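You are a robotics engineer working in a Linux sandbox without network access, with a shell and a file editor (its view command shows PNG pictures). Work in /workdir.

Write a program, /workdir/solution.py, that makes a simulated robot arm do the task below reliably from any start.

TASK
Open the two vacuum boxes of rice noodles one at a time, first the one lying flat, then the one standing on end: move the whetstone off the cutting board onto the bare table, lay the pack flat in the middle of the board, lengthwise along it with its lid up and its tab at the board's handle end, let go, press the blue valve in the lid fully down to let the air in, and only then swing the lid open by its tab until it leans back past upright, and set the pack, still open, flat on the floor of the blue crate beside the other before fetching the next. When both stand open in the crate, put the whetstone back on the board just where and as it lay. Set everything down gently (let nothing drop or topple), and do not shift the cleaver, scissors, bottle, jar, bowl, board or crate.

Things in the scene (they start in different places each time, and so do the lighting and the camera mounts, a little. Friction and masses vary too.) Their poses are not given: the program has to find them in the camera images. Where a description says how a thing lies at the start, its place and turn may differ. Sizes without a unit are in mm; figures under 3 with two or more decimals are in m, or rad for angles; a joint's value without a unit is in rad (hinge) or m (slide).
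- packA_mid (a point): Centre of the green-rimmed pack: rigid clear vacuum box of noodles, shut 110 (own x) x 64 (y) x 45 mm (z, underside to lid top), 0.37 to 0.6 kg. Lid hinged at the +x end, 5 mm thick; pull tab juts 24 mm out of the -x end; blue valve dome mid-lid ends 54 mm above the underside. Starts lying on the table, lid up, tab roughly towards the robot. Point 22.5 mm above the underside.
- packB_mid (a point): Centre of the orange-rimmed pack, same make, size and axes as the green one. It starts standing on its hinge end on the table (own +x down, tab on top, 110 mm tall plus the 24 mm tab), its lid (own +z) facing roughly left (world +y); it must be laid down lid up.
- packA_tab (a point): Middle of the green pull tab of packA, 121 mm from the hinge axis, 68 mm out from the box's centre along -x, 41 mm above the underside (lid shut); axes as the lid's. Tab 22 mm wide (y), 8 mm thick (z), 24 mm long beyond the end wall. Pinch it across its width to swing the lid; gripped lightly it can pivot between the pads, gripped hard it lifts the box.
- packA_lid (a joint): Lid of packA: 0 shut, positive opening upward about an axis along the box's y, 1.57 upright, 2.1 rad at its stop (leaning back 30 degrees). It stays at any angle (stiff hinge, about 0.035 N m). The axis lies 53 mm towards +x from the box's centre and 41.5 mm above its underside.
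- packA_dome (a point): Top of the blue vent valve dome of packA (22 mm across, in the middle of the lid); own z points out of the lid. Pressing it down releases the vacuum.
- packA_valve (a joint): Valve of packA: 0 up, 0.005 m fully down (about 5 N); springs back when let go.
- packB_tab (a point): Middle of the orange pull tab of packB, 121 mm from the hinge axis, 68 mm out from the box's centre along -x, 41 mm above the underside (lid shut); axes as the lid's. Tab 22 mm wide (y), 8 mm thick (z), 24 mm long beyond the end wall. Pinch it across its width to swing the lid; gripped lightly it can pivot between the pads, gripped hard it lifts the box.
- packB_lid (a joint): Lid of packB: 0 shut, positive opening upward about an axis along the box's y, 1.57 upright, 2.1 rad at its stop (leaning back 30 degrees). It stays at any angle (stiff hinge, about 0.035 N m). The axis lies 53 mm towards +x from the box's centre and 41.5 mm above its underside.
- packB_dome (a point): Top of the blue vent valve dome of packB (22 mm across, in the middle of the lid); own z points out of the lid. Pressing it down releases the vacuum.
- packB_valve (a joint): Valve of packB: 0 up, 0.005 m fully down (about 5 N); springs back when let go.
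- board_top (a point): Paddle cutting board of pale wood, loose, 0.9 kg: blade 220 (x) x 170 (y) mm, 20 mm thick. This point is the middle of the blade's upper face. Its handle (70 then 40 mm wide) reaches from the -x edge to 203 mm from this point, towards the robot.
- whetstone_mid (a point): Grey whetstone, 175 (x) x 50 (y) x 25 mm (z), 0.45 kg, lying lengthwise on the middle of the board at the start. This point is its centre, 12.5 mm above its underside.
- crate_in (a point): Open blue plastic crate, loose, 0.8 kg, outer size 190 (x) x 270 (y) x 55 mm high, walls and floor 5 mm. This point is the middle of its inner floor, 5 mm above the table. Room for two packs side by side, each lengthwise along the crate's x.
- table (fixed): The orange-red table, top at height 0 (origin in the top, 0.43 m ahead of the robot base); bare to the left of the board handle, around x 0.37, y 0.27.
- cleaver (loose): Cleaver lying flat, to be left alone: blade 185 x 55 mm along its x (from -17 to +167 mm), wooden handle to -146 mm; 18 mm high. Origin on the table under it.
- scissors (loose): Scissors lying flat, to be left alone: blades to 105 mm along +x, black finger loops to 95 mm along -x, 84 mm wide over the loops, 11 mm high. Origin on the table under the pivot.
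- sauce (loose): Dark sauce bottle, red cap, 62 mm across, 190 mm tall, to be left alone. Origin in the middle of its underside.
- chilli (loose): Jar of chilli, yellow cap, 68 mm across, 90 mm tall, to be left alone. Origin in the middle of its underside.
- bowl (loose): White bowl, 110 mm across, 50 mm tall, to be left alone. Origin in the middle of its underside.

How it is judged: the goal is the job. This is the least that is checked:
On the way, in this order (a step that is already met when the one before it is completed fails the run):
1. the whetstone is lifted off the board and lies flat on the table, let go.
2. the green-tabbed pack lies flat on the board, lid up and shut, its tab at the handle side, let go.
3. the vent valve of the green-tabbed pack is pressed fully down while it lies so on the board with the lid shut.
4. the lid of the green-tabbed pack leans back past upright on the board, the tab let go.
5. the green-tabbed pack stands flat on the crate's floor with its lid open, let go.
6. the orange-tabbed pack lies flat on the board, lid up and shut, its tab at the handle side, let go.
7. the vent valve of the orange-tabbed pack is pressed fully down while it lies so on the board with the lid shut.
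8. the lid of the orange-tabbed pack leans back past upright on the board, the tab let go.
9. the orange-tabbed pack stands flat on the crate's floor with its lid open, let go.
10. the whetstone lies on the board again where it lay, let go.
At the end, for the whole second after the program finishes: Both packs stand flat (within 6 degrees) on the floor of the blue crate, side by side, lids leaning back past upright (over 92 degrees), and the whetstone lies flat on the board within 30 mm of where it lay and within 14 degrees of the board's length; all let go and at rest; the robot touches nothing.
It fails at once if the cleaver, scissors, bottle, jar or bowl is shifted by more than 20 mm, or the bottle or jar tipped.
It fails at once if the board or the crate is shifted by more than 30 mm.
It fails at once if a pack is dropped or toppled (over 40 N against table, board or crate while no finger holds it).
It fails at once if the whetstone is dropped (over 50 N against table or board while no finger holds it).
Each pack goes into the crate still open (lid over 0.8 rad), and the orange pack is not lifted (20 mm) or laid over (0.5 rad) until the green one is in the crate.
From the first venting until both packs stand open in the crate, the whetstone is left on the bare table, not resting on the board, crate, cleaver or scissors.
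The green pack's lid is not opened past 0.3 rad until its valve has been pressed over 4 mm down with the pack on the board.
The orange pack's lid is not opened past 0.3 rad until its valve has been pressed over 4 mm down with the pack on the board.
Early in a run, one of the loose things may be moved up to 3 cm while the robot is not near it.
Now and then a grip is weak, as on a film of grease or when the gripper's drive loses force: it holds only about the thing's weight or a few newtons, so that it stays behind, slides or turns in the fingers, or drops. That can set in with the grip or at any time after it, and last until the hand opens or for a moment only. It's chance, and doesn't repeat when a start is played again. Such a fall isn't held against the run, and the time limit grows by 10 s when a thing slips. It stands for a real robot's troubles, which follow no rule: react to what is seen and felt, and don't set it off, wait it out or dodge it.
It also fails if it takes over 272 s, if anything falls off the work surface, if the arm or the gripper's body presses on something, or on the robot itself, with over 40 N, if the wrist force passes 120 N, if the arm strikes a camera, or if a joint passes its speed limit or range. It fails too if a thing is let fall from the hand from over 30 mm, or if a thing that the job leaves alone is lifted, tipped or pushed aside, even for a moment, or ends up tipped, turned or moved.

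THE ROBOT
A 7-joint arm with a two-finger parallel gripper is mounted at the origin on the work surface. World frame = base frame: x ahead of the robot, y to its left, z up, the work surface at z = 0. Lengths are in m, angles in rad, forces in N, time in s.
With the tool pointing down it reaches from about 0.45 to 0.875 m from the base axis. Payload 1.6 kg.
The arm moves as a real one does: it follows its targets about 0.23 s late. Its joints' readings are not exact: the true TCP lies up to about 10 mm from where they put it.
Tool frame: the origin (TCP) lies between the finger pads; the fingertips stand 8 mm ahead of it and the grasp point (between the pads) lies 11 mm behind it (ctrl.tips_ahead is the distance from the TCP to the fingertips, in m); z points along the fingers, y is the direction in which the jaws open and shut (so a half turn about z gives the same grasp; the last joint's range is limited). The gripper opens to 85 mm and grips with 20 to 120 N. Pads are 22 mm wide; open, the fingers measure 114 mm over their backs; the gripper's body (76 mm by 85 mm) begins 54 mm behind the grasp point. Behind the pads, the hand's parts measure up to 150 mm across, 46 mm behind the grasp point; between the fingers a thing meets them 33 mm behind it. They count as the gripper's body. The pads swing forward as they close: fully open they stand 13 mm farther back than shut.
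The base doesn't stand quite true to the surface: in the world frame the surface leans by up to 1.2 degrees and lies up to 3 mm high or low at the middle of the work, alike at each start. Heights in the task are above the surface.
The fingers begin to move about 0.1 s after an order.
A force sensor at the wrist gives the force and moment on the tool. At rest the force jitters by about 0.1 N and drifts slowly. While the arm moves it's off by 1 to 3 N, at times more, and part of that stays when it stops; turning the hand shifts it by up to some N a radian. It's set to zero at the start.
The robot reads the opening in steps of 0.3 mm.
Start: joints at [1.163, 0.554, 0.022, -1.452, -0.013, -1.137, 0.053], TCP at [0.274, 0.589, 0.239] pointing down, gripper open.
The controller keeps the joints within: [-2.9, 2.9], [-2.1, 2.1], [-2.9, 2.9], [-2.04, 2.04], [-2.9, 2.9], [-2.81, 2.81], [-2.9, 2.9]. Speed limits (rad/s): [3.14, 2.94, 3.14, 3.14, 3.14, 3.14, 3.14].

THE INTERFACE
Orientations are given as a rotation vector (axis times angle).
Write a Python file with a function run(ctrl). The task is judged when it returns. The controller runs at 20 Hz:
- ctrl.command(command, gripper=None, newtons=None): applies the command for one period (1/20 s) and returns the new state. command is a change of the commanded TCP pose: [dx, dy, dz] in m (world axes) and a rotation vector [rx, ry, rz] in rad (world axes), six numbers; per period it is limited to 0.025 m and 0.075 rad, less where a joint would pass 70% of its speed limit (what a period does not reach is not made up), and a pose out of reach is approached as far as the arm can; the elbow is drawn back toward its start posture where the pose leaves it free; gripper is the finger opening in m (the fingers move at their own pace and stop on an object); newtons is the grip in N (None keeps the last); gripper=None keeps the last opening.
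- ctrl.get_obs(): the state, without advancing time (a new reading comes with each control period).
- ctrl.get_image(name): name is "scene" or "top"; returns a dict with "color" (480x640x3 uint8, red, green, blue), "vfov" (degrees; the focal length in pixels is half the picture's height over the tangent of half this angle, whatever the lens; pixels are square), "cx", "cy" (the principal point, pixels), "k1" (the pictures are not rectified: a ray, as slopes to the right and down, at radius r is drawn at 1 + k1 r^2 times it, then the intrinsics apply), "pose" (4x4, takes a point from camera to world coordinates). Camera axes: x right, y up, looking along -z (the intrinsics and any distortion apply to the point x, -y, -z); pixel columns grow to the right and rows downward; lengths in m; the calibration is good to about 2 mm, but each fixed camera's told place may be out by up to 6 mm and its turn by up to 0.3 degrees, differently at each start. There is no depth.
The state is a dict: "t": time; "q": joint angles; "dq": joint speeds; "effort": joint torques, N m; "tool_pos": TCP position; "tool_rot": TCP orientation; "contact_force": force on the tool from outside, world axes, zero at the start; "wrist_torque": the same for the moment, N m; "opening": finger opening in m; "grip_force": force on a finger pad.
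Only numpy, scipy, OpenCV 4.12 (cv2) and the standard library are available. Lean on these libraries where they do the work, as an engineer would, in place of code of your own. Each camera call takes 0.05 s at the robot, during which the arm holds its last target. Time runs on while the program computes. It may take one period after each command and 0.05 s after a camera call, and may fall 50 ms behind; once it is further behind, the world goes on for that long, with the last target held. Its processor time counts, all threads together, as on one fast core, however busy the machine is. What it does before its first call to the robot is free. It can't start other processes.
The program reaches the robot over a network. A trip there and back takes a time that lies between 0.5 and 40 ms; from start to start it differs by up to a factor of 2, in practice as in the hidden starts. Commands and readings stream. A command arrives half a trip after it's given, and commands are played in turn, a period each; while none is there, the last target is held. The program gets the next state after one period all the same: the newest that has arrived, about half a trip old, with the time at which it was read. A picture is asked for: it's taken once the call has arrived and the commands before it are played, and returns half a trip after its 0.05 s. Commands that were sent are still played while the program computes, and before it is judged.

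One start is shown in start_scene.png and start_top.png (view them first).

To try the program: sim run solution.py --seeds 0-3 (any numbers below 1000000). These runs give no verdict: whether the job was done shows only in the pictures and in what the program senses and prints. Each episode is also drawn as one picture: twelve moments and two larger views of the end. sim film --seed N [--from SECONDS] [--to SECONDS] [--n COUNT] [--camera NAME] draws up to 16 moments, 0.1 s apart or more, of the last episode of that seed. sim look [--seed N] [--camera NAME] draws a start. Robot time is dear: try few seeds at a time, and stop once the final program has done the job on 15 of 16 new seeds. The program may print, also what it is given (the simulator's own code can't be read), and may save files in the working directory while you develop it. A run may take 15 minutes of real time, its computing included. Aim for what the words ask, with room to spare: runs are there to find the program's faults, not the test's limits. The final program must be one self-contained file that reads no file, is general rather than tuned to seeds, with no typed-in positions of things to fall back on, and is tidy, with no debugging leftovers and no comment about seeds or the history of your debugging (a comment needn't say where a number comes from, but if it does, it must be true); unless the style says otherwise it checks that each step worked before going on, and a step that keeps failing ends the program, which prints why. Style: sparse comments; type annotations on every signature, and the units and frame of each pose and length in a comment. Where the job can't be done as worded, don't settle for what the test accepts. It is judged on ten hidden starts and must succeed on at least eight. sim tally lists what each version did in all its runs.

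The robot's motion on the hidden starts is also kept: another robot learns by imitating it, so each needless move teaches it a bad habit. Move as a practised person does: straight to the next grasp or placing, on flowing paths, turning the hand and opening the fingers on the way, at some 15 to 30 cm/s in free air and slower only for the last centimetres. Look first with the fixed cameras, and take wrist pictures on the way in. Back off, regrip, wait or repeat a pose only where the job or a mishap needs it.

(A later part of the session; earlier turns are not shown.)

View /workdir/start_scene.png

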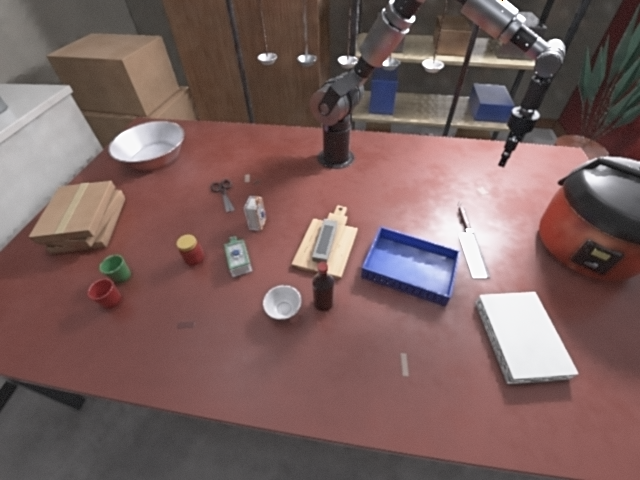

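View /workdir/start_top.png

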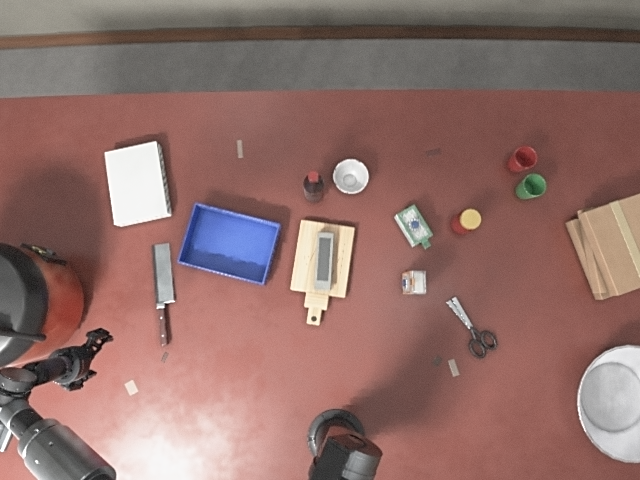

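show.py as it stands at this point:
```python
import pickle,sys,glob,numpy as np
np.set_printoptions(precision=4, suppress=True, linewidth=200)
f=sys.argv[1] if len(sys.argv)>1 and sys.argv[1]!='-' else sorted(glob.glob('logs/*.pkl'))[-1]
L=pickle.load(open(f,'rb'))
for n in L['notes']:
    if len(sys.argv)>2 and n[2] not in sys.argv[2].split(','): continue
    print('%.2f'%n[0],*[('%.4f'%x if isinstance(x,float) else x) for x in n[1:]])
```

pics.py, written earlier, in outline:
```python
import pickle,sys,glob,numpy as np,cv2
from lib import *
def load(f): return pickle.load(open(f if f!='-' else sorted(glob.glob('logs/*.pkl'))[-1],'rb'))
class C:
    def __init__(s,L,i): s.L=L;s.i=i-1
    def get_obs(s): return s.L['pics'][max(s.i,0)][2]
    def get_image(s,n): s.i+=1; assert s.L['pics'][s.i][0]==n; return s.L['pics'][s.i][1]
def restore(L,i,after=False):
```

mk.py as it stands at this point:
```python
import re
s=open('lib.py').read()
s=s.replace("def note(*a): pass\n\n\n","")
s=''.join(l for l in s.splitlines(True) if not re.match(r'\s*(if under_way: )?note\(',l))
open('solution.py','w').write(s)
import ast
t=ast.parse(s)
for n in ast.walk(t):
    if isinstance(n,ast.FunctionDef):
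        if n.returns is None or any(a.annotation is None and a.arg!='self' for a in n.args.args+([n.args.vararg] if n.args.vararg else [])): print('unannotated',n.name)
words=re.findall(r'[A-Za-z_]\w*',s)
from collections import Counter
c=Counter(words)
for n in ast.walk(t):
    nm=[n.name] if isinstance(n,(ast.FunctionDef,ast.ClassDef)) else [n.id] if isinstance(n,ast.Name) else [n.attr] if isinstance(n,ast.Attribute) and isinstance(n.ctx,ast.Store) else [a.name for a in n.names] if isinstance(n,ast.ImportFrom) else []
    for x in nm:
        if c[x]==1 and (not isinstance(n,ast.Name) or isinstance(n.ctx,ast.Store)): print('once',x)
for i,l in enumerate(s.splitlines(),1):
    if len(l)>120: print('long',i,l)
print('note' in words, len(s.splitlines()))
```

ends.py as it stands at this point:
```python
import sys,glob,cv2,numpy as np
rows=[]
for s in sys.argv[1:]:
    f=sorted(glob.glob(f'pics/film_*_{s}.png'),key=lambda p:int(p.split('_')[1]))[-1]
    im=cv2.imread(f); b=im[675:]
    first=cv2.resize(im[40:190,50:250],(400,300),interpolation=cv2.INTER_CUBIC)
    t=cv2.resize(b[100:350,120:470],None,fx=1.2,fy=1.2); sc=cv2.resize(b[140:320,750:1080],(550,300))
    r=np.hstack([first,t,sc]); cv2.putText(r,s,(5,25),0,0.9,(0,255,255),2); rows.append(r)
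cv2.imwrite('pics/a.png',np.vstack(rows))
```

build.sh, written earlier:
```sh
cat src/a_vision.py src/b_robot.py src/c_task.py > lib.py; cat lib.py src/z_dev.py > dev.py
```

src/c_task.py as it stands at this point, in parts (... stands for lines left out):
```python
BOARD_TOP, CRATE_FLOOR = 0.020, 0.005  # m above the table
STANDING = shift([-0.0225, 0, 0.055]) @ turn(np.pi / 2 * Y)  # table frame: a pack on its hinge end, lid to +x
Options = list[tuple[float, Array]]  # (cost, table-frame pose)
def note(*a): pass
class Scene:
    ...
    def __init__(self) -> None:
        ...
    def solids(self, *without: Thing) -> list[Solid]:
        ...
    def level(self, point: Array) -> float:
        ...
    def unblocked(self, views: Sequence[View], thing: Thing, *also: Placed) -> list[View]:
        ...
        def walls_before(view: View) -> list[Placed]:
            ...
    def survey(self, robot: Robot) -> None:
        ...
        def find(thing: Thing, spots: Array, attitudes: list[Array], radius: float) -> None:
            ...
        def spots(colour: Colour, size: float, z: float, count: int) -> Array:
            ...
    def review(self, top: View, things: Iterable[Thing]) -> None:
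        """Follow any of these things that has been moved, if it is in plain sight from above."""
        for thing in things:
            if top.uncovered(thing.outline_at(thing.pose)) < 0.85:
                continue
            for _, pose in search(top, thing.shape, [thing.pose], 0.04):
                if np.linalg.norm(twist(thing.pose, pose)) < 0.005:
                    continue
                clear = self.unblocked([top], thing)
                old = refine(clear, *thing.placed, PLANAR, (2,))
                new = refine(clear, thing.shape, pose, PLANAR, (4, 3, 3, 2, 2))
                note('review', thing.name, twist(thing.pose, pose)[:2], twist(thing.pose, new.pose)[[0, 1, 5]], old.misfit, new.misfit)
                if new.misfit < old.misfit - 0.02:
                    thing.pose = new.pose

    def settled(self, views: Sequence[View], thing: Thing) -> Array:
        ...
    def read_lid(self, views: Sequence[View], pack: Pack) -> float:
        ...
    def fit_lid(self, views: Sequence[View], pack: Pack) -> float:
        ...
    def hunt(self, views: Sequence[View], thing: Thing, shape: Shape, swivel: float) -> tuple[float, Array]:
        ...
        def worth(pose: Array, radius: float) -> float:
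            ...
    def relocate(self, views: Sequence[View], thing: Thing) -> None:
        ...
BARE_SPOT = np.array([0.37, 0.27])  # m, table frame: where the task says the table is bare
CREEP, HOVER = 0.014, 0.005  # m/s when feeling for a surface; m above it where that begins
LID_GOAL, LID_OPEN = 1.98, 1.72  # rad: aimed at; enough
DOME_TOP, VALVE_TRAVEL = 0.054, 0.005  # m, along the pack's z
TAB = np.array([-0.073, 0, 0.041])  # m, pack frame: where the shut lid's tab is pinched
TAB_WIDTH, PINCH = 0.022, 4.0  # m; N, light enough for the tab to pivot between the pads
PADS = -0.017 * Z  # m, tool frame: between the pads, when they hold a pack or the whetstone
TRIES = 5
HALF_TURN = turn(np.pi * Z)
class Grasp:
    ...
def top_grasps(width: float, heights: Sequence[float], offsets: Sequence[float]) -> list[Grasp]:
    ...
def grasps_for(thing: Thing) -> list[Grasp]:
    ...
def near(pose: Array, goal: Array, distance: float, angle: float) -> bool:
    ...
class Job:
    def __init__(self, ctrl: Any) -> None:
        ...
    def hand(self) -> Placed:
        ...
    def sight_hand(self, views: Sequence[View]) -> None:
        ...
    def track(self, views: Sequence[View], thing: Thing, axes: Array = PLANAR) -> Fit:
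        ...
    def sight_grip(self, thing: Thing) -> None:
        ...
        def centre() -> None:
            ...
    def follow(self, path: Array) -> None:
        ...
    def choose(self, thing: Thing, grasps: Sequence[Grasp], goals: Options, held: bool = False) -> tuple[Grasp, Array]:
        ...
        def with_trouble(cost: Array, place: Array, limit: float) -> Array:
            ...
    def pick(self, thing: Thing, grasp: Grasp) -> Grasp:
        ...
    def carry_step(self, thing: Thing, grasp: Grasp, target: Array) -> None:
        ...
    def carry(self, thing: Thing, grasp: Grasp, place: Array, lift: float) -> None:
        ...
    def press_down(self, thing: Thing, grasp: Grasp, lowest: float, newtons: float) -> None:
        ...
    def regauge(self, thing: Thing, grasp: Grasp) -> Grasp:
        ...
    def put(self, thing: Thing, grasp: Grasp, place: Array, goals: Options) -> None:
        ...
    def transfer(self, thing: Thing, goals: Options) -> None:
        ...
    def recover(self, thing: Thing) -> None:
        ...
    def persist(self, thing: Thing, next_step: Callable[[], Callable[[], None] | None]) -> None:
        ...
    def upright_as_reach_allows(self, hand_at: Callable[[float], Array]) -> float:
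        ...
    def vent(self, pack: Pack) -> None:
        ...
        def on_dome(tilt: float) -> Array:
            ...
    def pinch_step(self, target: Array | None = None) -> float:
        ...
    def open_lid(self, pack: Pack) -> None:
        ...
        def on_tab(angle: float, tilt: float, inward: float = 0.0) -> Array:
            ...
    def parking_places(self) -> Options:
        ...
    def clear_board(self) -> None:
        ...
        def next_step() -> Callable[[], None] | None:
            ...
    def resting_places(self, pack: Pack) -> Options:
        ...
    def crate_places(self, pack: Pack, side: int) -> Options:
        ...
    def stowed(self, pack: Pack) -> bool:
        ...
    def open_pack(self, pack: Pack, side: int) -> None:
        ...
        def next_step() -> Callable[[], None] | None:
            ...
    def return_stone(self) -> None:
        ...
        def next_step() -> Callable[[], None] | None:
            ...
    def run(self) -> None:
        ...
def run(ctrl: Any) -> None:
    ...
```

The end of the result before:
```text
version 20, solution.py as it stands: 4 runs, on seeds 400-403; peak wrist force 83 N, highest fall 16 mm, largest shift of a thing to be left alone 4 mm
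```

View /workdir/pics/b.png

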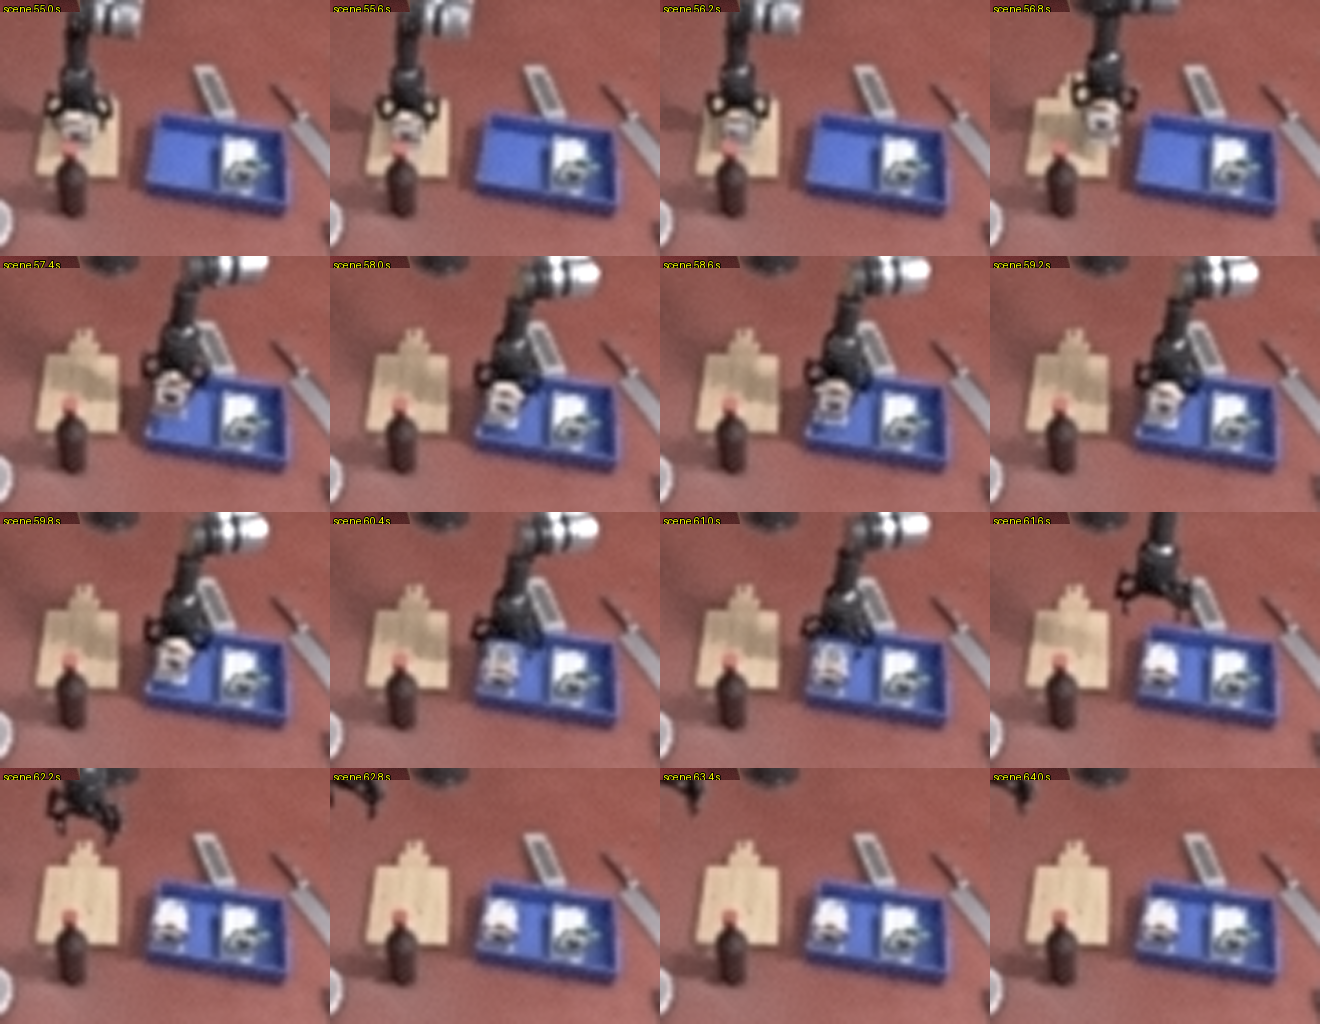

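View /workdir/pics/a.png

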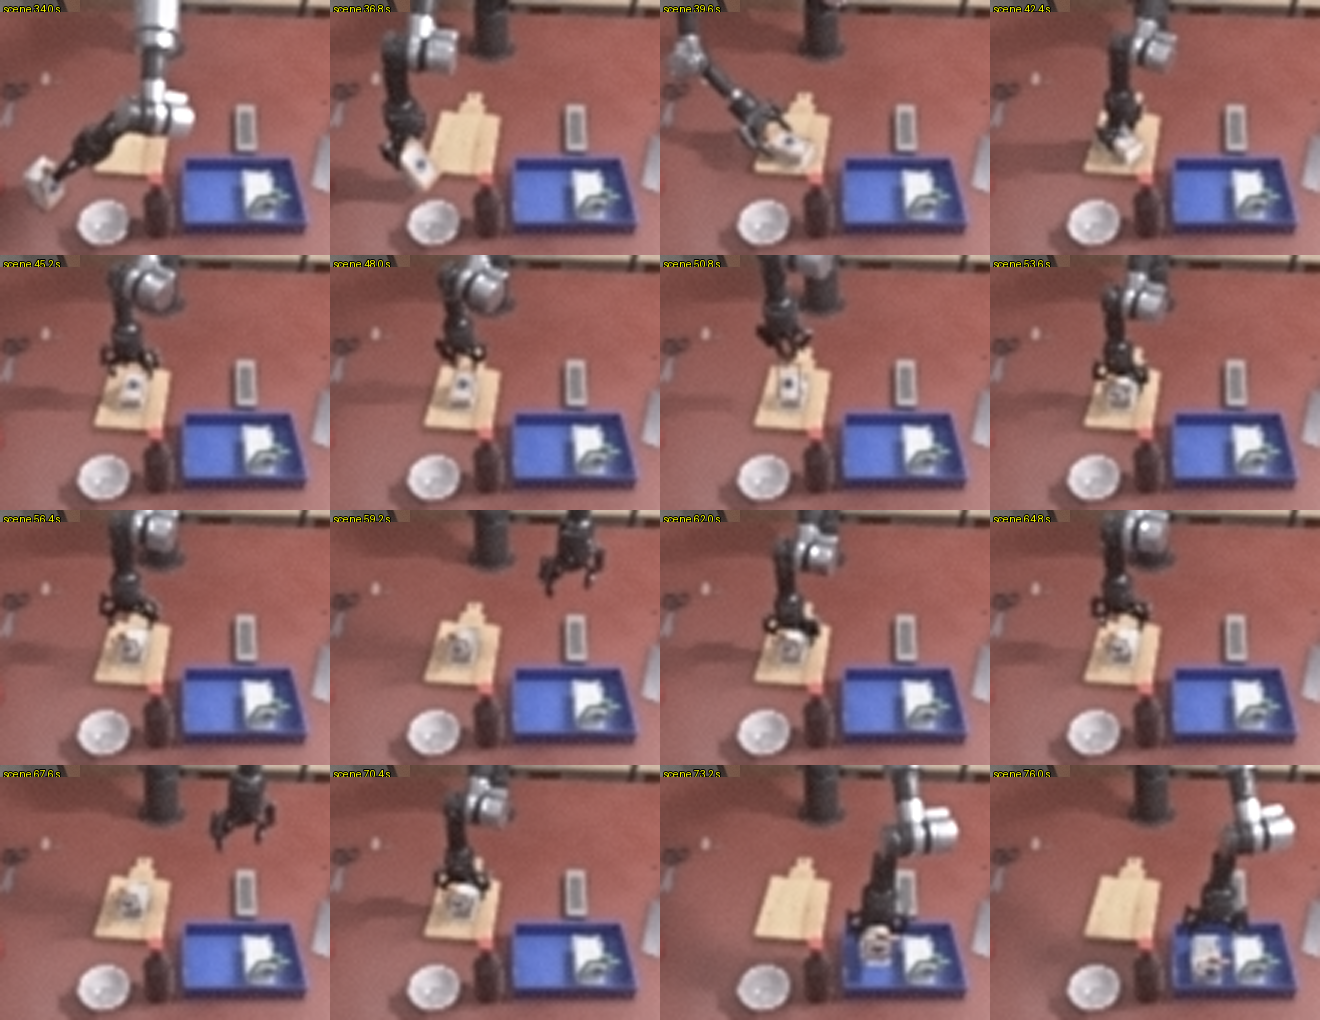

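```bash
cd /workdir && sim run dev.py --seeds 401,403 | grep -v drawn; for f in $(ls -t logs/*.pkl | head -2); do echo $f; python3 show.py $f touch,contact,review,mishap,levelled,choose,regauge,track | grep -v bottle| cut -c1-200; echo; done
```

```text
seed 401: ran (75.98 s, 3.98 s of it while the program computed)
  peaks (forces smoothed over 0.04 s; joint_speed as a share of its limit): {'wrist_N': 86.53, 'joint_speed': 0.46}
  printed:
    Looking again: the orange pack shifted in the fingers.
    log /workdir/logs/1799234981_15820.pkl t 74.65
seed 403: ran (76.23 s, 4.03 s of it while the program computed)
  peaks (forces smoothed over 0.04 s; joint_speed as a share of its limit): {'wrist_N': 30.2, 'joint_speed': 0.46}
  printed:
    Looking again: the green pack slipped out of the fingers.
    log /workdir/logs/1799234981_15821.pkl t 74.9
2 run
logs/1799234981_15821.pkl
0.00 2 choose whetstone 0.1142 0.0480 0.0800 [0.39 0.27 0.  ] 0.0000 [-0.0011 -0.      0.0148] 0.0850
3.17 3 review whetstone [-0.006 -0.   ] [-0.0027 -0.0004 -0.0028] 0.1146 0.1032
5.60 5 track whetstone [-0.0038 -0.0014  0.    ] 0.0686 [0.0028 0.0036] 0.4988
5.60 5 review orange pack [-0.012  -0.0148] [-0.0115 -0.0136  0.0002] 0.2359 0.1014
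8.89 5 touch whetstone 0.0009
9.29 7 track whetstone [0.0025 0.0011 0.    ] 0.1015 [0.0009 0.0014] 0.9104
9.29 7 choose green pack 0.0780 0.0480 0.0800 [ 0.4675 -0.0305  0.02  ] -0.0259 [-0.0014 -0.      0.0158] 0.0850
13.87 10 track green pack [-0.0005 -0.0017  0.    ] 0.0774 [0.002  0.0025] 0.2079
16.38 10 touch green pack 0.0033
16.68 12 track green pack [ 0.0022 -0.0005  0.    ] 0.0884 [0.0023 0.003 ] 0.2430
19.33 14 track green pack [ 0.0016 -0.      0.    ] 0.0618 [0.0036] 0.2470
24.29 14 choose green pack 0.1326 0.0480 0.0800 [0.62   0.2959 0.005 ] 0.0855 [-0.0014 -0.      0.0158] 0.0850
26.54 16 track green pack [-0.0033 -0.0008  0.    ] 0.0885 [0.0031 0.0036] 0.1864
27.45 16 mishap the green pack slipped out of the fingers
30.31 20 choose green pack 0.1313 0.0480 0.0800 [0.62   0.2959 0.005 ] 0.0855 [-0.0014 -0.      0.0158] 0.0850
35.08 23 track green pack [-0.0012 -0.0013  0.    ] 0.0926 [0.0029 0.0036] 0.1765
39.04 23 touch green pack 0.0000
39.34 25 track green pack [ 0.001 -0.003  0.   ] 0.1801 [0.0009 0.0009] 0.2813
39.34 25 choose orange pack 1.6059 0.0375 -0.8750 [ 0.5125 -0.0316  0.02  ] 1.1741 [-0.0229 -0.      0.0181] 0.0850
43.62 28 track orange pack [ 0.0047 -0.003   0.    ] 0.0884 [0.0017 0.0011] 0.3814
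47.24 28 touch orange pack 0.0056
47.54 30 track orange pack [0.0028 0.0015 0.    ] 0.0828 [0.0012 0.0014] 0.7091
47.54 30 choose orange pack 0.5280 0.0480 0.0800 [ 0.4675 -0.0305  0.02  ] -0.0259 [-0.0014 -0.      0.0158] 0.0850
49.84 32 track orange pack [ 0.0047 -0.0032  0.    ] 0.0883 [0.0033 0.0027] 0.1249
52.49 32 touch orange pack 0.0004
52.79 34 track orange pack [0.0038 0.0011 0.    ] 0.0824 [0.0024 0.0034] 0.1605
55.50 36 track orange pack [ 0.0012 -0.      0.    ] 0.0686 [0.0039] 0.1497
60.41 36 choose orange pack 0.3552 0.0480 0.0800 [0.6289 0.1923 0.005 ] 0.0855 [-0.0014 -0.      0.0158] 0.0850
62.66 38 track orange pack [-0.0044 -0.0004  0.    ] 0.1229 [0.003  0.0038] 0.1368
66.17 38 touch orange pack 0.0001
66.47 40 track orange pack [ 0.0004 -0.0007  0.    ] 0.1587 [0.0014 0.0019] 0.0955
66.47 40 choose whetstone 0.0690 0.0480 0.0800 [ 0.4771 -0.035   0.02  ] 0.0524 [-0.0011 -0.      0.0148] 0.0850
69.60 43 track whetstone [-0.      0.0005  0.    ] 0.0865 [0.001  0.0014] 1.0187
73.29 43 touch whetstone -0.0005
73.69 45 track whetstone [ 0.0004 -0.0004  0.    ] 0.1022 [0.0021 0.0042] 0.5443

logs/1799234981_15820.pkl
0.00 2 choose whetstone 0.2110 0.0960 0.1600 [0.35 0.29 0.  ] 0.3000 [-0.0022 -0.      0.0157] 0.0850
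5.59 5 track whetstone [ 0.0008 -0.0009  0.    ] 0.0736 [0.0037 0.0075] 0.2350
5.59 5 review crate [-0.003  -0.0399] [-0.003  -0.0451  0.0056] 0.2457 0.1826
5.59 5 review green pack [0.0061 0.0273] [0.0054 0.0276 0.0012] 0.4063 0.1398
9.51 5 touch whetstone 0.0011
9.91 7 track whetstone [0.0006 0.0017 0.    ] 0.1172 [0.001  0.0016] 0.7315
9.91 7 review crate [0.003  0.0399] [ 0.0027  0.0426 -0.0036] 0.3402 0.2341
9.91 7 choose green pack 0.1102 0.0000 -0.0000 [ 0.5317 -0.0015  0.02  ] 0.1166 [ 0.     -0.      0.0149] 0.0850
14.62 10 track green pack [-0.0013 -0.0004  0.    ] 0.0703 [0.0019 0.0034] 0.3194
17.34 10 touch green pack 0.0010
17.64 12 track green pack [ 0.0034 -0.0004  0.    ] 0.0851 [0.0022 0.0033] 0.2424
20.32 14 track green pack [0.0029 0.0003 0.    ] 0.0795 [0.005] 0.1962
25.28 14 choose green pack 0.1066 0.0000 -0.0000 [0.5695 0.3398 0.005 ] -0.0499 [ 0.     -0.      0.0149] 0.0850
27.58 16 track green pack [-0.0031 -0.0013  0.    ] 0.1011 [0.0033 0.003 ] 0.1481
31.46 16 touch green pack 0.0003
31.76 18 track green pack [ 0.001  -0.0009  0.    ] 0.1848 [0.0009 0.001 ] 0.2626
31.76 18 choose orange pack 1.5795 0.0000 -0.8000 [ 0.5317 -0.0015  0.02  ] 1.2166 [-0.0238 -0.      0.0171] 0.0850
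36.07 21 track orange pack [ 0.0041 -0.0003  0.    ] 0.0881 [0.0021 0.001 ] 0.2700
40.20 21 touch orange pack 0.0040
40.50 23 track orange pack [0.0013 0.0008 0.    ] 0.0867 [0.0013 0.0014] 0.7154
40.50 23 choose orange pack 0.4400 0.0000 -0.0000 [ 0.5317 -0.0015  0.02  ] 0.1166 [ 0.     -0.      0.0149] 0.0850
42.59 25 track orange pack [ 0.0047 -0.0034  0.    ] 0.0855 [0.0037 0.0029] 0.1970
45.21 25 touch orange pack -0.0001
45.51 27 track orange pack [0.0034 0.0011 0.    ] 0.0789 [0.0023 0.0032] 0.2058
45.51 27 review crate [-0.003  -0.0399] [-0.0025 -0.042   0.0014] 0.2527 0.1856
48.33 29 track orange pack [0.0017 0.0002 0.    ] 0.0629 [0.0045] 0.1677
53.35 29 choose orange pack 0.1060 0.0000 -0.0000 [0.5623 0.2019 0.005 ] -0.0485 [ 0.     -0.      0.0149] 0.0850
55.60 31 track orange pack [-0.0033 -0.0015  0.    ] 0.1234 [0.0032 0.0029] 0.1207
57.82 31 contact orange pack [-8.0019  2.2411 45.9964] [0.0007 0.0003 0.0311]
59.22 31 touch orange pack 0.0367
59.92 31 levelled 0.0366
60.22 31 mishap the orange pack shifted in the fingers
63.19 35 review crate [-0.      0.0398] [-0.0001  0.0426 -0.0072] 0.4713 0.2432
63.19 35 choose whetstone 0.1427 0.0960 0.1600 [0.5491 0.0028 0.02  ] 0.1832 [-0.0022 -0.      0.0157] 0.0850
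69.07 38 track whetstone [-0.0002  0.0011  0.    ] 0.1114 [0.0011 0.0015] 0.8592
73.03 38 touch whetstone -0.0007
73.42 40 track whetstone [ 0.0014 -0.0006  0.    ] 0.1070 [0.0029 0.0073] 0.3123
```

```bash
cd /workdir && cat steps.py; python3 steps.py logs/1799234981_15821.pkl 26.1 27.6 | cut -c1-200; cat > t9.py <<'EOF'
from pics import *
L=load('logs/1799234981_15820.pkl');M=[]
for a in (4,5,25):
    j=Job(C(L,a)); fix,bias,P=L['pics'][a][3]
    print([p[0] for p in L['pics'][a-1:a+2]])
for i in (3,25):
    j,V=restore(L,i);c=j.scene.crate
    M.append(np.hstack([draw(V[0],it,c.pose[:3,3],3,75) for it in ([],[c.placed],[(c.shape,shift([-.003,-.043,0])@c.pose)])]))
cv2.imwrite('pics/a.png',np.vstack(M)[...,::-1])
EOF
python3 t9.py
```

View /workdir/pics/a.png

```text
from pics import *
L=load(sys.argv[1])
for a,o in L['steps']:
    if float(sys.argv[2])<o['t']<float(sys.argv[3]): print('%.2f'%o['t'],'%.4f'%a[1],o['tool_pos'].round(4),o['contact_force'].round(1),o['wrist_torque'].round(2),round(o['grip_force'],1),round(o['opening'],4))
26.14 0.0850 [ 0.4718 -0.022   0.0358] [ 0.8 -0.1  0. ] [ 0.01 -0.08 -0.  ] 0.0 0.0849
26.19 0.0440 [ 0.4718 -0.022   0.0355] [0.7 0.1 0.2] [ 0.01 -0.09 -0.01] 0.0 0.0849
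26.24 0.0440 [ 0.4717 -0.022   0.0353] [ 0.8  0.3 -0.1] [ 0.01 -0.09  0.01] 0.0 0.0849
26.29 0.0440 [ 0.4717 -0.022   0.0351] [ 0.9 -0.2 -0.1] [ 0.   -0.08 -0.  ] 0.0 0.0825
26.34 0.0440 [ 0.4715 -0.022   0.035 ] [0.9 0.2 0.1] [-0.01 -0.09 -0.01] 0.0 0.0761
26.39 0.0440 [ 0.4715 -0.022   0.0349] [ 0.8  0.2 -0.1] [ 0.01 -0.09 -0.  ] 0.0 0.0694
26.44 0.0440 [ 0.4715 -0.022   0.0349] [-1.2  0.6  8.9] [ 0.1   0.51 -0.  ] 37.2 0.0635
26.49 0.0440 [ 0.4716 -0.022   0.0349] [ 0.3  0.6 15.2] [ 0.04  0.21 -0.05] 38.0 0.0635
26.54 0.0440 [ 0.4715 -0.022   0.0349] [ 0.3  1.1 14.1] [ 0.12  0.15 -0.06] 38.0 0.0635
26.90 0.0440 [ 0.4714 -0.022   0.0346] [1.  1.2 2.1] [ 0.1  -0.09 -0.06] 18.8 0.0638
26.95 0.0440 [ 0.4715 -0.022   0.0346] [0.9 1.3 2.1] [ 0.1  -0.08 -0.03] 18.8 0.0638
27.00 0.0440 [ 0.4714 -0.022   0.0346] [0.9 1.1 2.2] [ 0.09 -0.09 -0.03] 18.7 0.0638
27.05 0.0440 [ 0.4714 -0.022   0.0347] [ 1.8  0.2 -1.7] [-0.04 -0.25 -0.  ] 18.4 0.0638
27.10 0.0440 [ 0.4707 -0.0218  0.0354] [ 1.3 -0.6 -1.9] [-0.26 -0.22  0.03] 17.9 0.0638
27.15 0.0440 [ 0.4698 -0.0217  0.0374] [ 1.2 -0.2 -2.4] [-0.16 -0.14  0.04] 16.7 0.0638
27.20 0.0440 [ 0.4693 -0.0218  0.041 ] [ 1.1  1.8 -2.5] [ 0.13 -0.1   0.01] 14.8 0.0638
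27.25 0.0440 [ 0.4695 -0.0218  0.046 ] [ 0.6  2.4 -2.2] [ 0.19 -0.07  0.01] 12.4 0.0638
27.30 0.0440 [ 0.4703 -0.0218  0.0521] [ 0.7 -0.3 -1.3] [-0.19 -0.07  0.01] 12.5 0.0635
27.35 0.0440 [ 0.4713 -0.0215  0.0587] [ 0.7 -1.  -0.8] [-0.26 -0.06  0.02] 17.3 0.063
27.40 0.0440 [ 0.4725 -0.02    0.0654] [0.8 0.3 0.6] [-0.02 -0.07  0.01] 0.0 0.0577
27.45 0.0850 [ 0.4743 -0.0172  0.0717] [ 0.2 -0.   0.4] [-0.03 -0.07 -0.01] 0.0 0.0502
27.50 0.0850 [ 0.4764 -0.0134  0.0772] [0.9 0.7 0.7] [ 0.05 -0.09 -0.  ] 0.0 0.0443
27.55 0.0850 [ 0.4776 -0.0111  0.081 ] [1.3 1.4 0.8] [ 0.1  -0.12 -0.  ] 0.0 0.0465
['top', 'scene', 'top']
['scene', 'top', 'scene']
['scene', 'top', 'scene']
```

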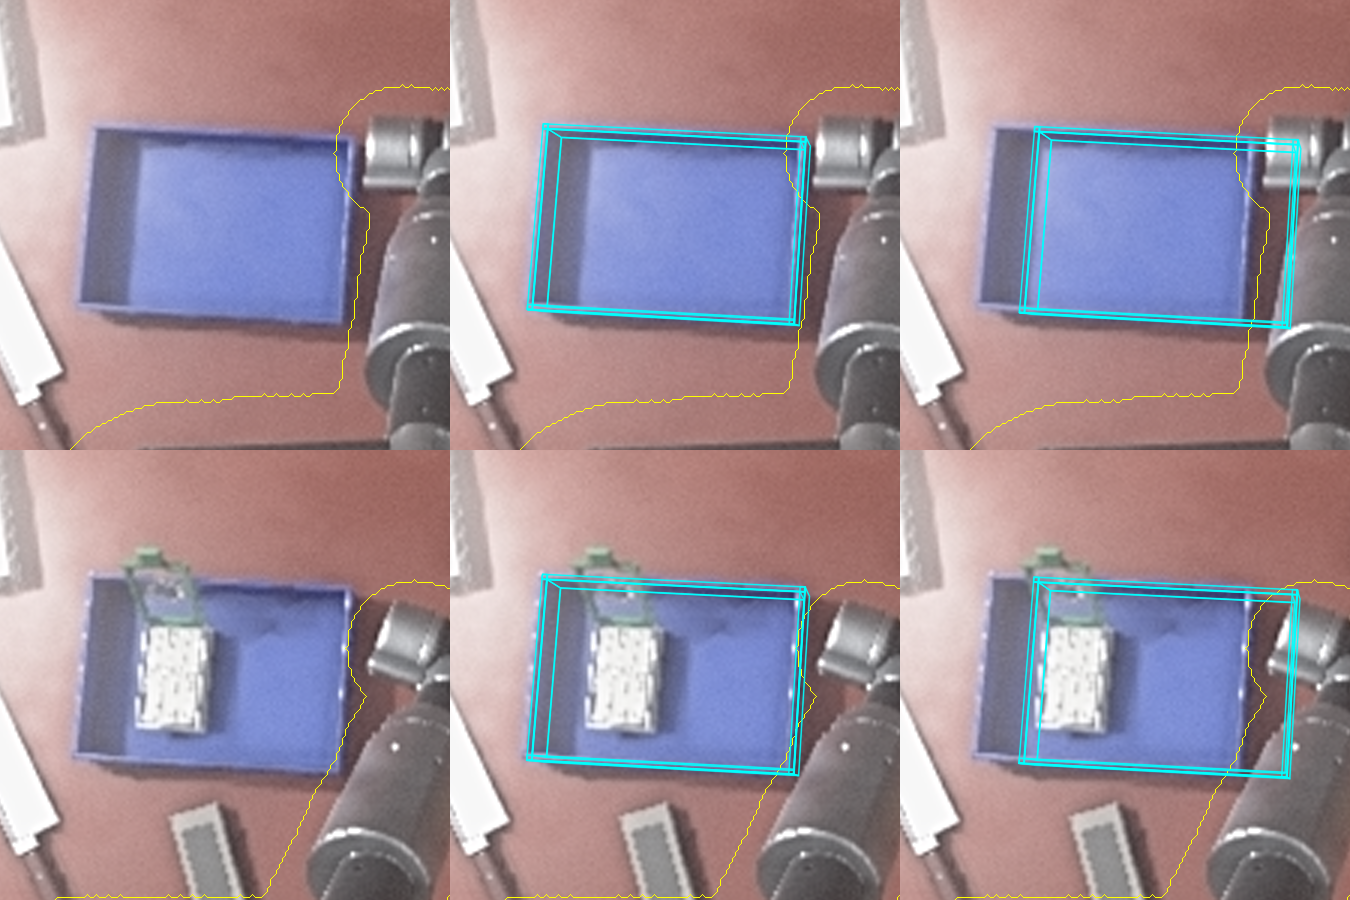

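```bash
cd /workdir && cat > gf.py <<'EOF'
import pickle,glob,numpy as np
for f in sorted(glob.glob('logs/*.pkl'))[-9:]+['logs/1799230672_15356.pkl']:
    L=pickle.load(open(f,'rb'));S=L['steps'];out=[]
    for i in range(1,len(S)-25):
        j=S[i][0][1]
        if S[i-1][0][1]>j+.015 and abs(j-.044)<1e-4 or S[i-1][0][1]>j+.015 and abs(j-.03)<1e-4:
            g=[o['grip_force'] for a,o in S[i:i+26]];z=[o['contact_force'][2] for a,o in S[i:i+26]]
            out.append('%.0f:%.0f/%.0f/%.0f(z%.0f)'%(S[i][1]['t'],max(g[:9]),g[10],g[22],z[22]))
    print(f[-9:],' '.join(out))
    for n in L['notes']:
        if n[2]=='review' and n[7]<n[6]-.02: print('      ',round(n[0],1),n[3],n[5].round(3),round(n[6],2),round(n[7],2))
EOF
python3 gf.py
```

```text
20338.pkl 5:38/38/37(z-3) 13:41/40/39(z-4) 26:38/38/39(z-4) 35:40/40/39(z-5) 41:38/38/39(z-4) 55:38/38/39(z-3) 61:38/38/37(z-4)
       5.4 green pack [ 0.02   0.009 -0.004] 0.41 0.17
20339.pkl 5:38/38/37(z-4) 14:40/40/40(z-5) 26:39/39/40(z-4) 35:40/40/39(z-6) 41:39/38/40(z-5) 54:40/39/40(z-5) 61:38/38/37(z-5)
       5.4 orange pack [ 0.015 -0.02   0.005] 0.18 0.1
17892.pkl 5:38/38/37(z-3) 13:42/41/40(z-4) 26:39/39/40(z-3) 35:39/39/39(z-4) 41:39/39/39(z-4) 60:38/39/39(z-2) 71:38/37/39(z-4) 84:39/39/39(z-3) 102:39/39/39(z-3) 109:36/36/37(z-4)
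       5.5 orange pack [-0.008 -0.021 -0.004] 0.31 0.1
21436.pkl 5:38/38/37(z-4) 13:42/41/40(z-4) 31:8/7/0(z0) 38:33/33/0(z0) 45:34/34/39(z-4) 55:40/39/39(z-4) 61:39/39/39(z-4) 74:39/39/39(z-4) 81:36/36/37(z-4)
       5.5 orange pack [-0.008 -0.021 -0.003] 0.31 0.1
       36.7 green pack [-0.002 -0.006  0.001] 0.32 0.3
25262.pkl 5:38/38/37(z-4) 13:42/41/40(z-4) 34:39/38/40(z-4) 44:39/39/39(z-4) 50:39/39/39(z-4) 63:39/39/39(z-4) 70:37/37/37(z-4)
       5.5 orange pack [-0.008 -0.021 -0.002] 0.31 0.09
29843.pkl 5:37/38/37(z-3) 14:42/42/40(z-4) 27:38/38/40(z-4) 36:39/39/39(z-6) 43:39/39/43(z-5) 56:38/38/40(z-6) 63:36/36/37(z-5)
       5.7 green pack [0.006 0.025 0.001] 0.42 0.16
29844.pkl 5:38/38/37(z-4) 14:38/38/39(z-4) 27:39/39/39(z-4) 37:39/39/39(z-5) 43:39/39/40(z-6) 56:39/39/40(z-5) 63:38/38/37(z-4)
       5.3 orange pack [-0.01   0.012  0.003] 0.33 0.13
15820.pkl 5:37/38/37(z-4) 14:40/39/40(z-6) 27:39/39/40(z-5) 36:39/39/39(z-5) 42:40/40/40(z-5) 55:39/39/40(z-4) 69:36/36/37(z-5)
       5.6 crate [-0.003 -0.045  0.006] 0.25 0.18
       5.6 green pack [0.005 0.028 0.001] 0.41 0.14
       9.9 crate [ 0.003  0.043 -0.004] 0.34 0.23
       45.5 crate [-0.003 -0.042  0.001] 0.25 0.19
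       63.2 crate [-0.     0.043 -0.007] 0.47 0.24
15821.pkl 5:36/36/37(z-4) 14:38/38/44(z-4) 26:38/19/0(z-0) 35:38/38/39(z-4) 43:40/40/39(z-5) 49:39/39/40(z-5) 62:38/38/40(z-5) 69:36/36/37(z-4)
       5.6 orange pack [-0.012 -0.014  0.   ] 0.24 0.1
15356.pkl 5:38/38/37(z-4) 14:41/41/40(z-5) 27:38/38/0(z1) 40:38/38/40(z-4) 49:40/39/39(z-4) 55:38/38/39(z-3) 68:38/38/39(z-3) 75:36/36/37(z-5)
       5.6 green pack [-0.018 -0.01  -0.001] 0.36 0.18
```

```bash
cd /workdir && python3 - <<'EOF'
f='src/c_task.py';s=open(f).read()
a="""                if new.misfit < old.misfit - 0.02:
"""
b="""                if new.misfit < old.misfit - 0.02 and top.uncovered(thing.outline_at(new.pose)) > 0.92:
"""
assert a in s
s=s.replace(a,b).replace("if it is in plain sight from above.","if both its places are in plain sight from above.")
open(f,'w').write(s)
EOF
sh build.sh; cat > t10.py <<'EOF'
from pics import *
import lib
from multiprocessing import Pool
def one(f):
    L=load(f);out=[];n=0
    for i,p in enumerate(L['pics'][:-1]):
        if p[0]!='top' or i<2 or L['pics'][i+1][0]!='scene': continue
        try: j,V=restore(L,i)
        except Exception: continue
        n+=1
        for t in j.scene.things:
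            if np.linalg.norm(t.middle-j.robot.pose[:3,3])<.11: continue
            N=[];lib.note=lambda *a:N.append(a);old=t.pose;j.scene.review(V[0],[t])
            if N and N[0][5]<N[0][4]-.02: out.append('%s t%.0f %s d%.0f %.2f>%.2f vis %.2f %s'%(f[-9:-4],p[2]['t'],t.name,1e3*np.hypot(*N[0][3][:2]),N[0][4],N[0][5],V[0].uncovered(t.outline_at(shift([*N[0][3][:2],0])@old)),'ACCEPT' if t.pose is not old else 'no'))
    return n,out
R=Pool(4).map(one,sorted(glob.glob('logs/*.pkl'))[-19:]);print(sum(r[0] for r in R))
for r in R:
    for l in r[1]: print(l)
EOF
OMP_NUM_THREADS=1 python3 t10.py
```

```text
337
15358 t5 green pack d23 0.35>0.18 vis 1.00 ACCEPT
15356 t6 green pack d21 0.36>0.18 vis 1.00 ACCEPT
25282 t6 orange pack d24 0.44>0.11 vis 1.00 ACCEPT
25281 t5 green pack d17 0.33>0.17 vis 1.00 ACCEPT
25281 t11 whetstone d43 0.39>0.15 vis 1.00 ACCEPT
29731 t5 green pack d17 0.33>0.17 vis 1.00 ACCEPT
29731 t11 whetstone d44 0.35>0.16 vis 1.00 ACCEPT
29731 t19 green pack d18 0.28>0.11 vis 1.00 ACCEPT
29731 t41 green pack d28 0.44>0.25 vis 1.00 ACCEPT
29731 t83 whetstone d7 0.14>0.06 vis 1.00 ACCEPT
29730 t6 orange pack d24 0.44>0.11 vis 1.00 ACCEPT
29730 t27 green pack d6 0.19>0.10 vis 1.00 ACCEPT
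29730 t49 green pack d21 0.50>0.24 vis 1.00 ACCEPT
29730 t59 orange pack d46 0.18>0.07 vis 1.00 ACCEPT
29730 t91 whetstone d30 0.27>0.06 vis 1.00 ACCEPT
_4838 t5 orange pack d17 0.37>0.12 vis 1.00 ACCEPT
_4838 t10 whetstone d22 0.46>0.29 vis 1.00 ACCEPT
_4838 t48 board d6 0.17>0.14 vis 1.00 ACCEPT
_4838 t63 board d6 0.15>0.11 vis 1.00 ACCEPT
_4838 t68 board d6 0.20>0.15 vis 1.00 ACCEPT
_4838 t68 orange pack d19 0.21>0.10 vis 1.00 ACCEPT
10181 t5 green pack d24 0.44>0.18 vis 1.00 ACCEPT
10181 t10 whetstone d15 0.36>0.14 vis 1.00 ACCEPT
11032 t5 green pack d24 0.44>0.18 vis 1.00 ACCEPT
11032 t10 whetstone d15 0.36>0.14 vis 1.00 ACCEPT
11032 t28 green pack d6 0.23>0.13 vis 1.00 ACCEPT
11032 t56 orange pack d36 0.47>0.39 vis 1.00 ACCEPT
11033 t5 green pack d22 0.36>0.19 vis 1.00 ACCEPT
11033 t10 whetstone d14 0.36>0.14 vis 1.00 ACCEPT
11033 t19 green pack d6 0.22>0.12 vis 1.00 ACCEPT
20338 t5 green pack d22 0.41>0.17 vis 1.00 ACCEPT
20339 t5 orange pack d25 0.18>0.10 vis 1.00 ACCEPT
17892 t6 orange pack d22 0.31>0.10 vis 1.00 ACCEPT
17892 t66 orange pack d17 0.20>0.15 vis 1.00 ACCEPT
17892 t78 orange pack d20 0.22>0.13 vis 1.00 ACCEPT
17892 t92 orange pack d10 0.18>0.11 vis 1.00 ACCEPT
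21436 t6 orange pack d22 0.31>0.10 vis 1.00 ACCEPT
21436 t28 green pack d46 0.33>0.27 vis 1.00 ACCEPT
25262 t6 orange pack d22 0.31>0.09 vis 1.00 ACCEPT
29843 t6 green pack d26 0.42>0.16 vis 1.00 ACCEPT
29844 t5 orange pack d16 0.33>0.13 vis 1.00 ACCEPT
15820 t6 crate d45 0.25>0.18 vis 0.64 no
15820 t6 green pack d28 0.41>0.14 vis 1.00 ACCEPT
15820 t10 crate d43 0.34>0.23 vis 1.00 ACCEPT
15820 t46 crate d42 0.25>0.19 vis 0.65 no
15820 t63 crate d43 0.49>0.25 vis 1.00 ACCEPT
15820 t63 orange pack d10 0.21>0.14 vis 1.00 ACCEPT
15821 t6 orange pack d18 0.24>0.10 vis 1.00 ACCEPT
```

```bash
cd /workdir && python3 mk.py && md5sum solution.py && sim run solution.py --seeds 500-503 | grep -v drawn && python3 ends.py 500 501 502 503
```

View /workdir/pics/a.png

```text
once annotations
False 1517
b08681cba352b2decbe564bdc2cfe719  solution.py
seed 500: ran (76.26 s, 3.92 s of it while the program computed)
  peaks (forces smoothed over 0.04 s; joint_speed as a share of its limit): {'wrist_N': 30.12, 'joint_speed': 0.38}
  printed:
    Looking again: the green pack slipped out of the fingers.
seed 501: ran (66.83 s, 1.97 s of it while the program computed)
  peaks (forces smoothed over 0.04 s; joint_speed as a share of its limit): {'wrist_N': 29.93, 'joint_speed': 0.45}
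seed 502: ran (69.21 s, 2.01 s of it while the program computed)
  peaks (forces smoothed over 0.04 s; joint_speed as a share of its limit): {'wrist_N': 31.29, 'joint_speed': 0.46}
seed 503: ran (67.41 s, 1.99 s of it while the program computed)
  peaks (forces smoothed over 0.04 s; joint_speed as a share of its limit): {'wrist_N': 30.67, 'joint_speed': 0.45}
4 run
```

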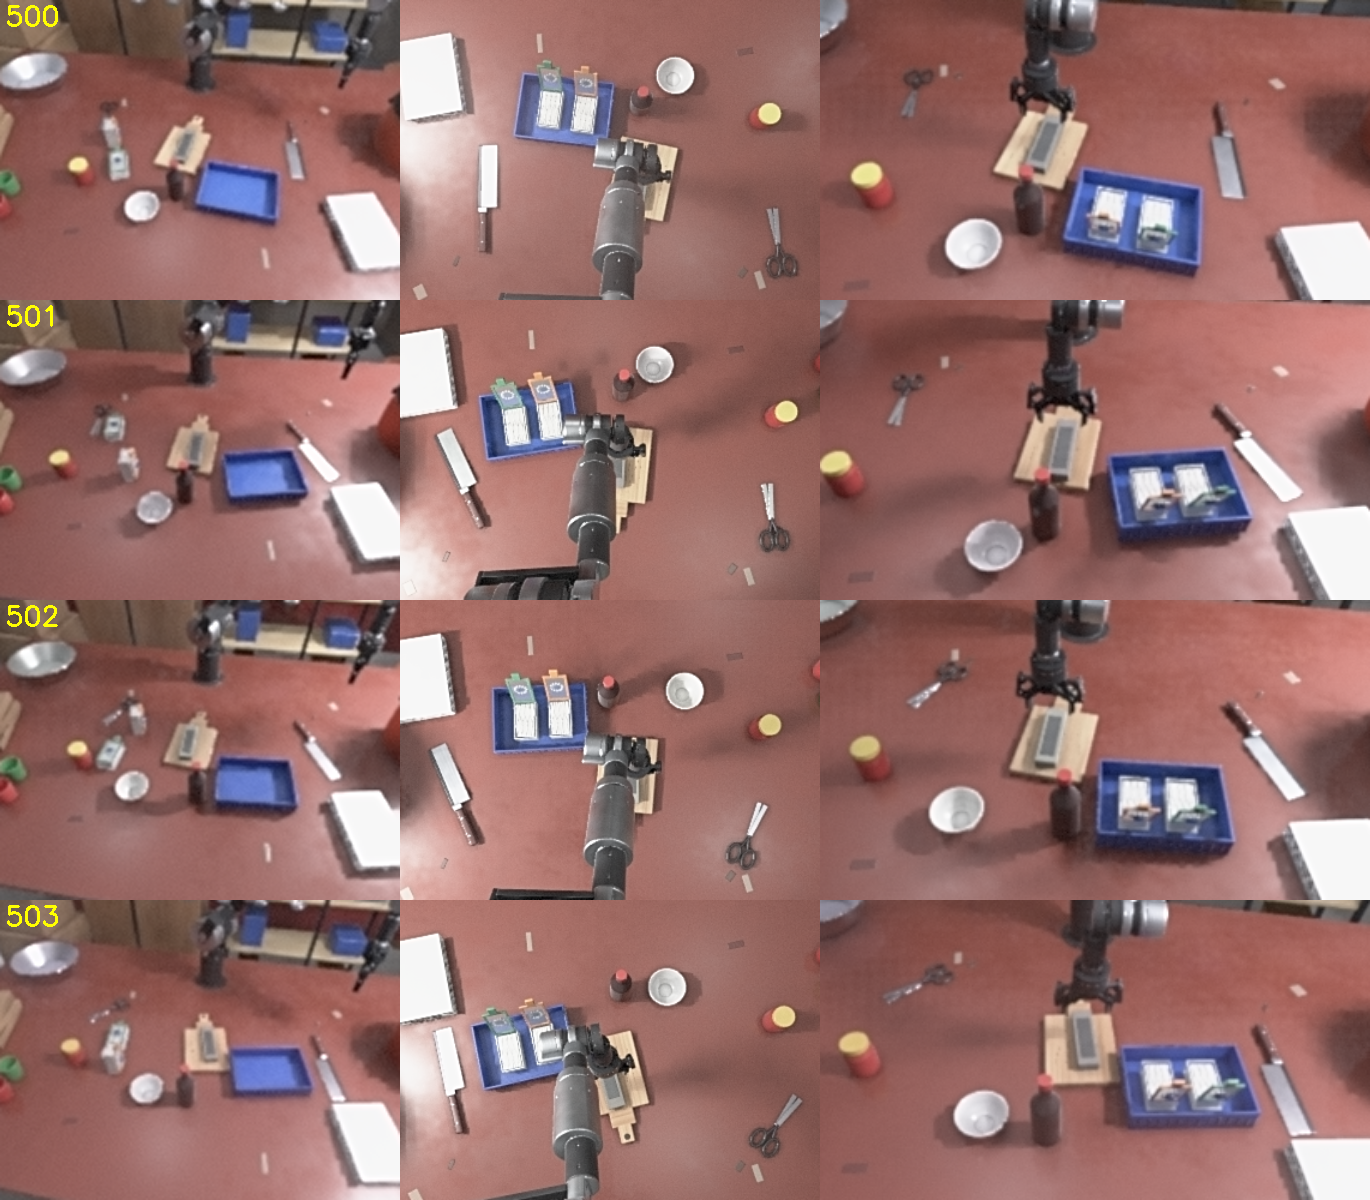

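```bash
cd /workdir && sim run solution.py --seeds 504-507 | grep -v drawn && python3 ends.py 504 505 506 507; sim tally | tail -1
```

View /workdir/pics/a.png

```text
seed 504: ran (78.81 s, 4.16 s of it while the program computed)
  peaks (forces smoothed over 0.04 s; joint_speed as a share of its limit): {'wrist_N': 30.43, 'joint_speed': 0.37}
  printed:
    Looking again: the green pack slipped out of the fingers.
seed 505: ran (67.21 s, 2.08 s of it while the program computed)
  peaks (forces smoothed over 0.04 s; joint_speed as a share of its limit): {'wrist_N': 28.13, 'joint_speed': 0.37}
seed 506: ran (69.28 s, 2.15 s of it while the program computed)
  peaks (forces smoothed over 0.04 s; joint_speed as a share of its limit): {'wrist_N': 28.59, 'joint_speed': 0.46}
seed 507: ran (68.02 s, 1.94 s of it while the program computed)
  peaks (forces smoothed over 0.04 s; joint_speed as a share of its limit): {'wrist_N': 34.11, 'joint_speed': 0.46}
4 run
version 21, solution.py as it stands: 8 runs, on seeds 500-507; peak wrist force 34 N, highest fall 0 mm, largest shift of a thing to be left alone 4 mm
```

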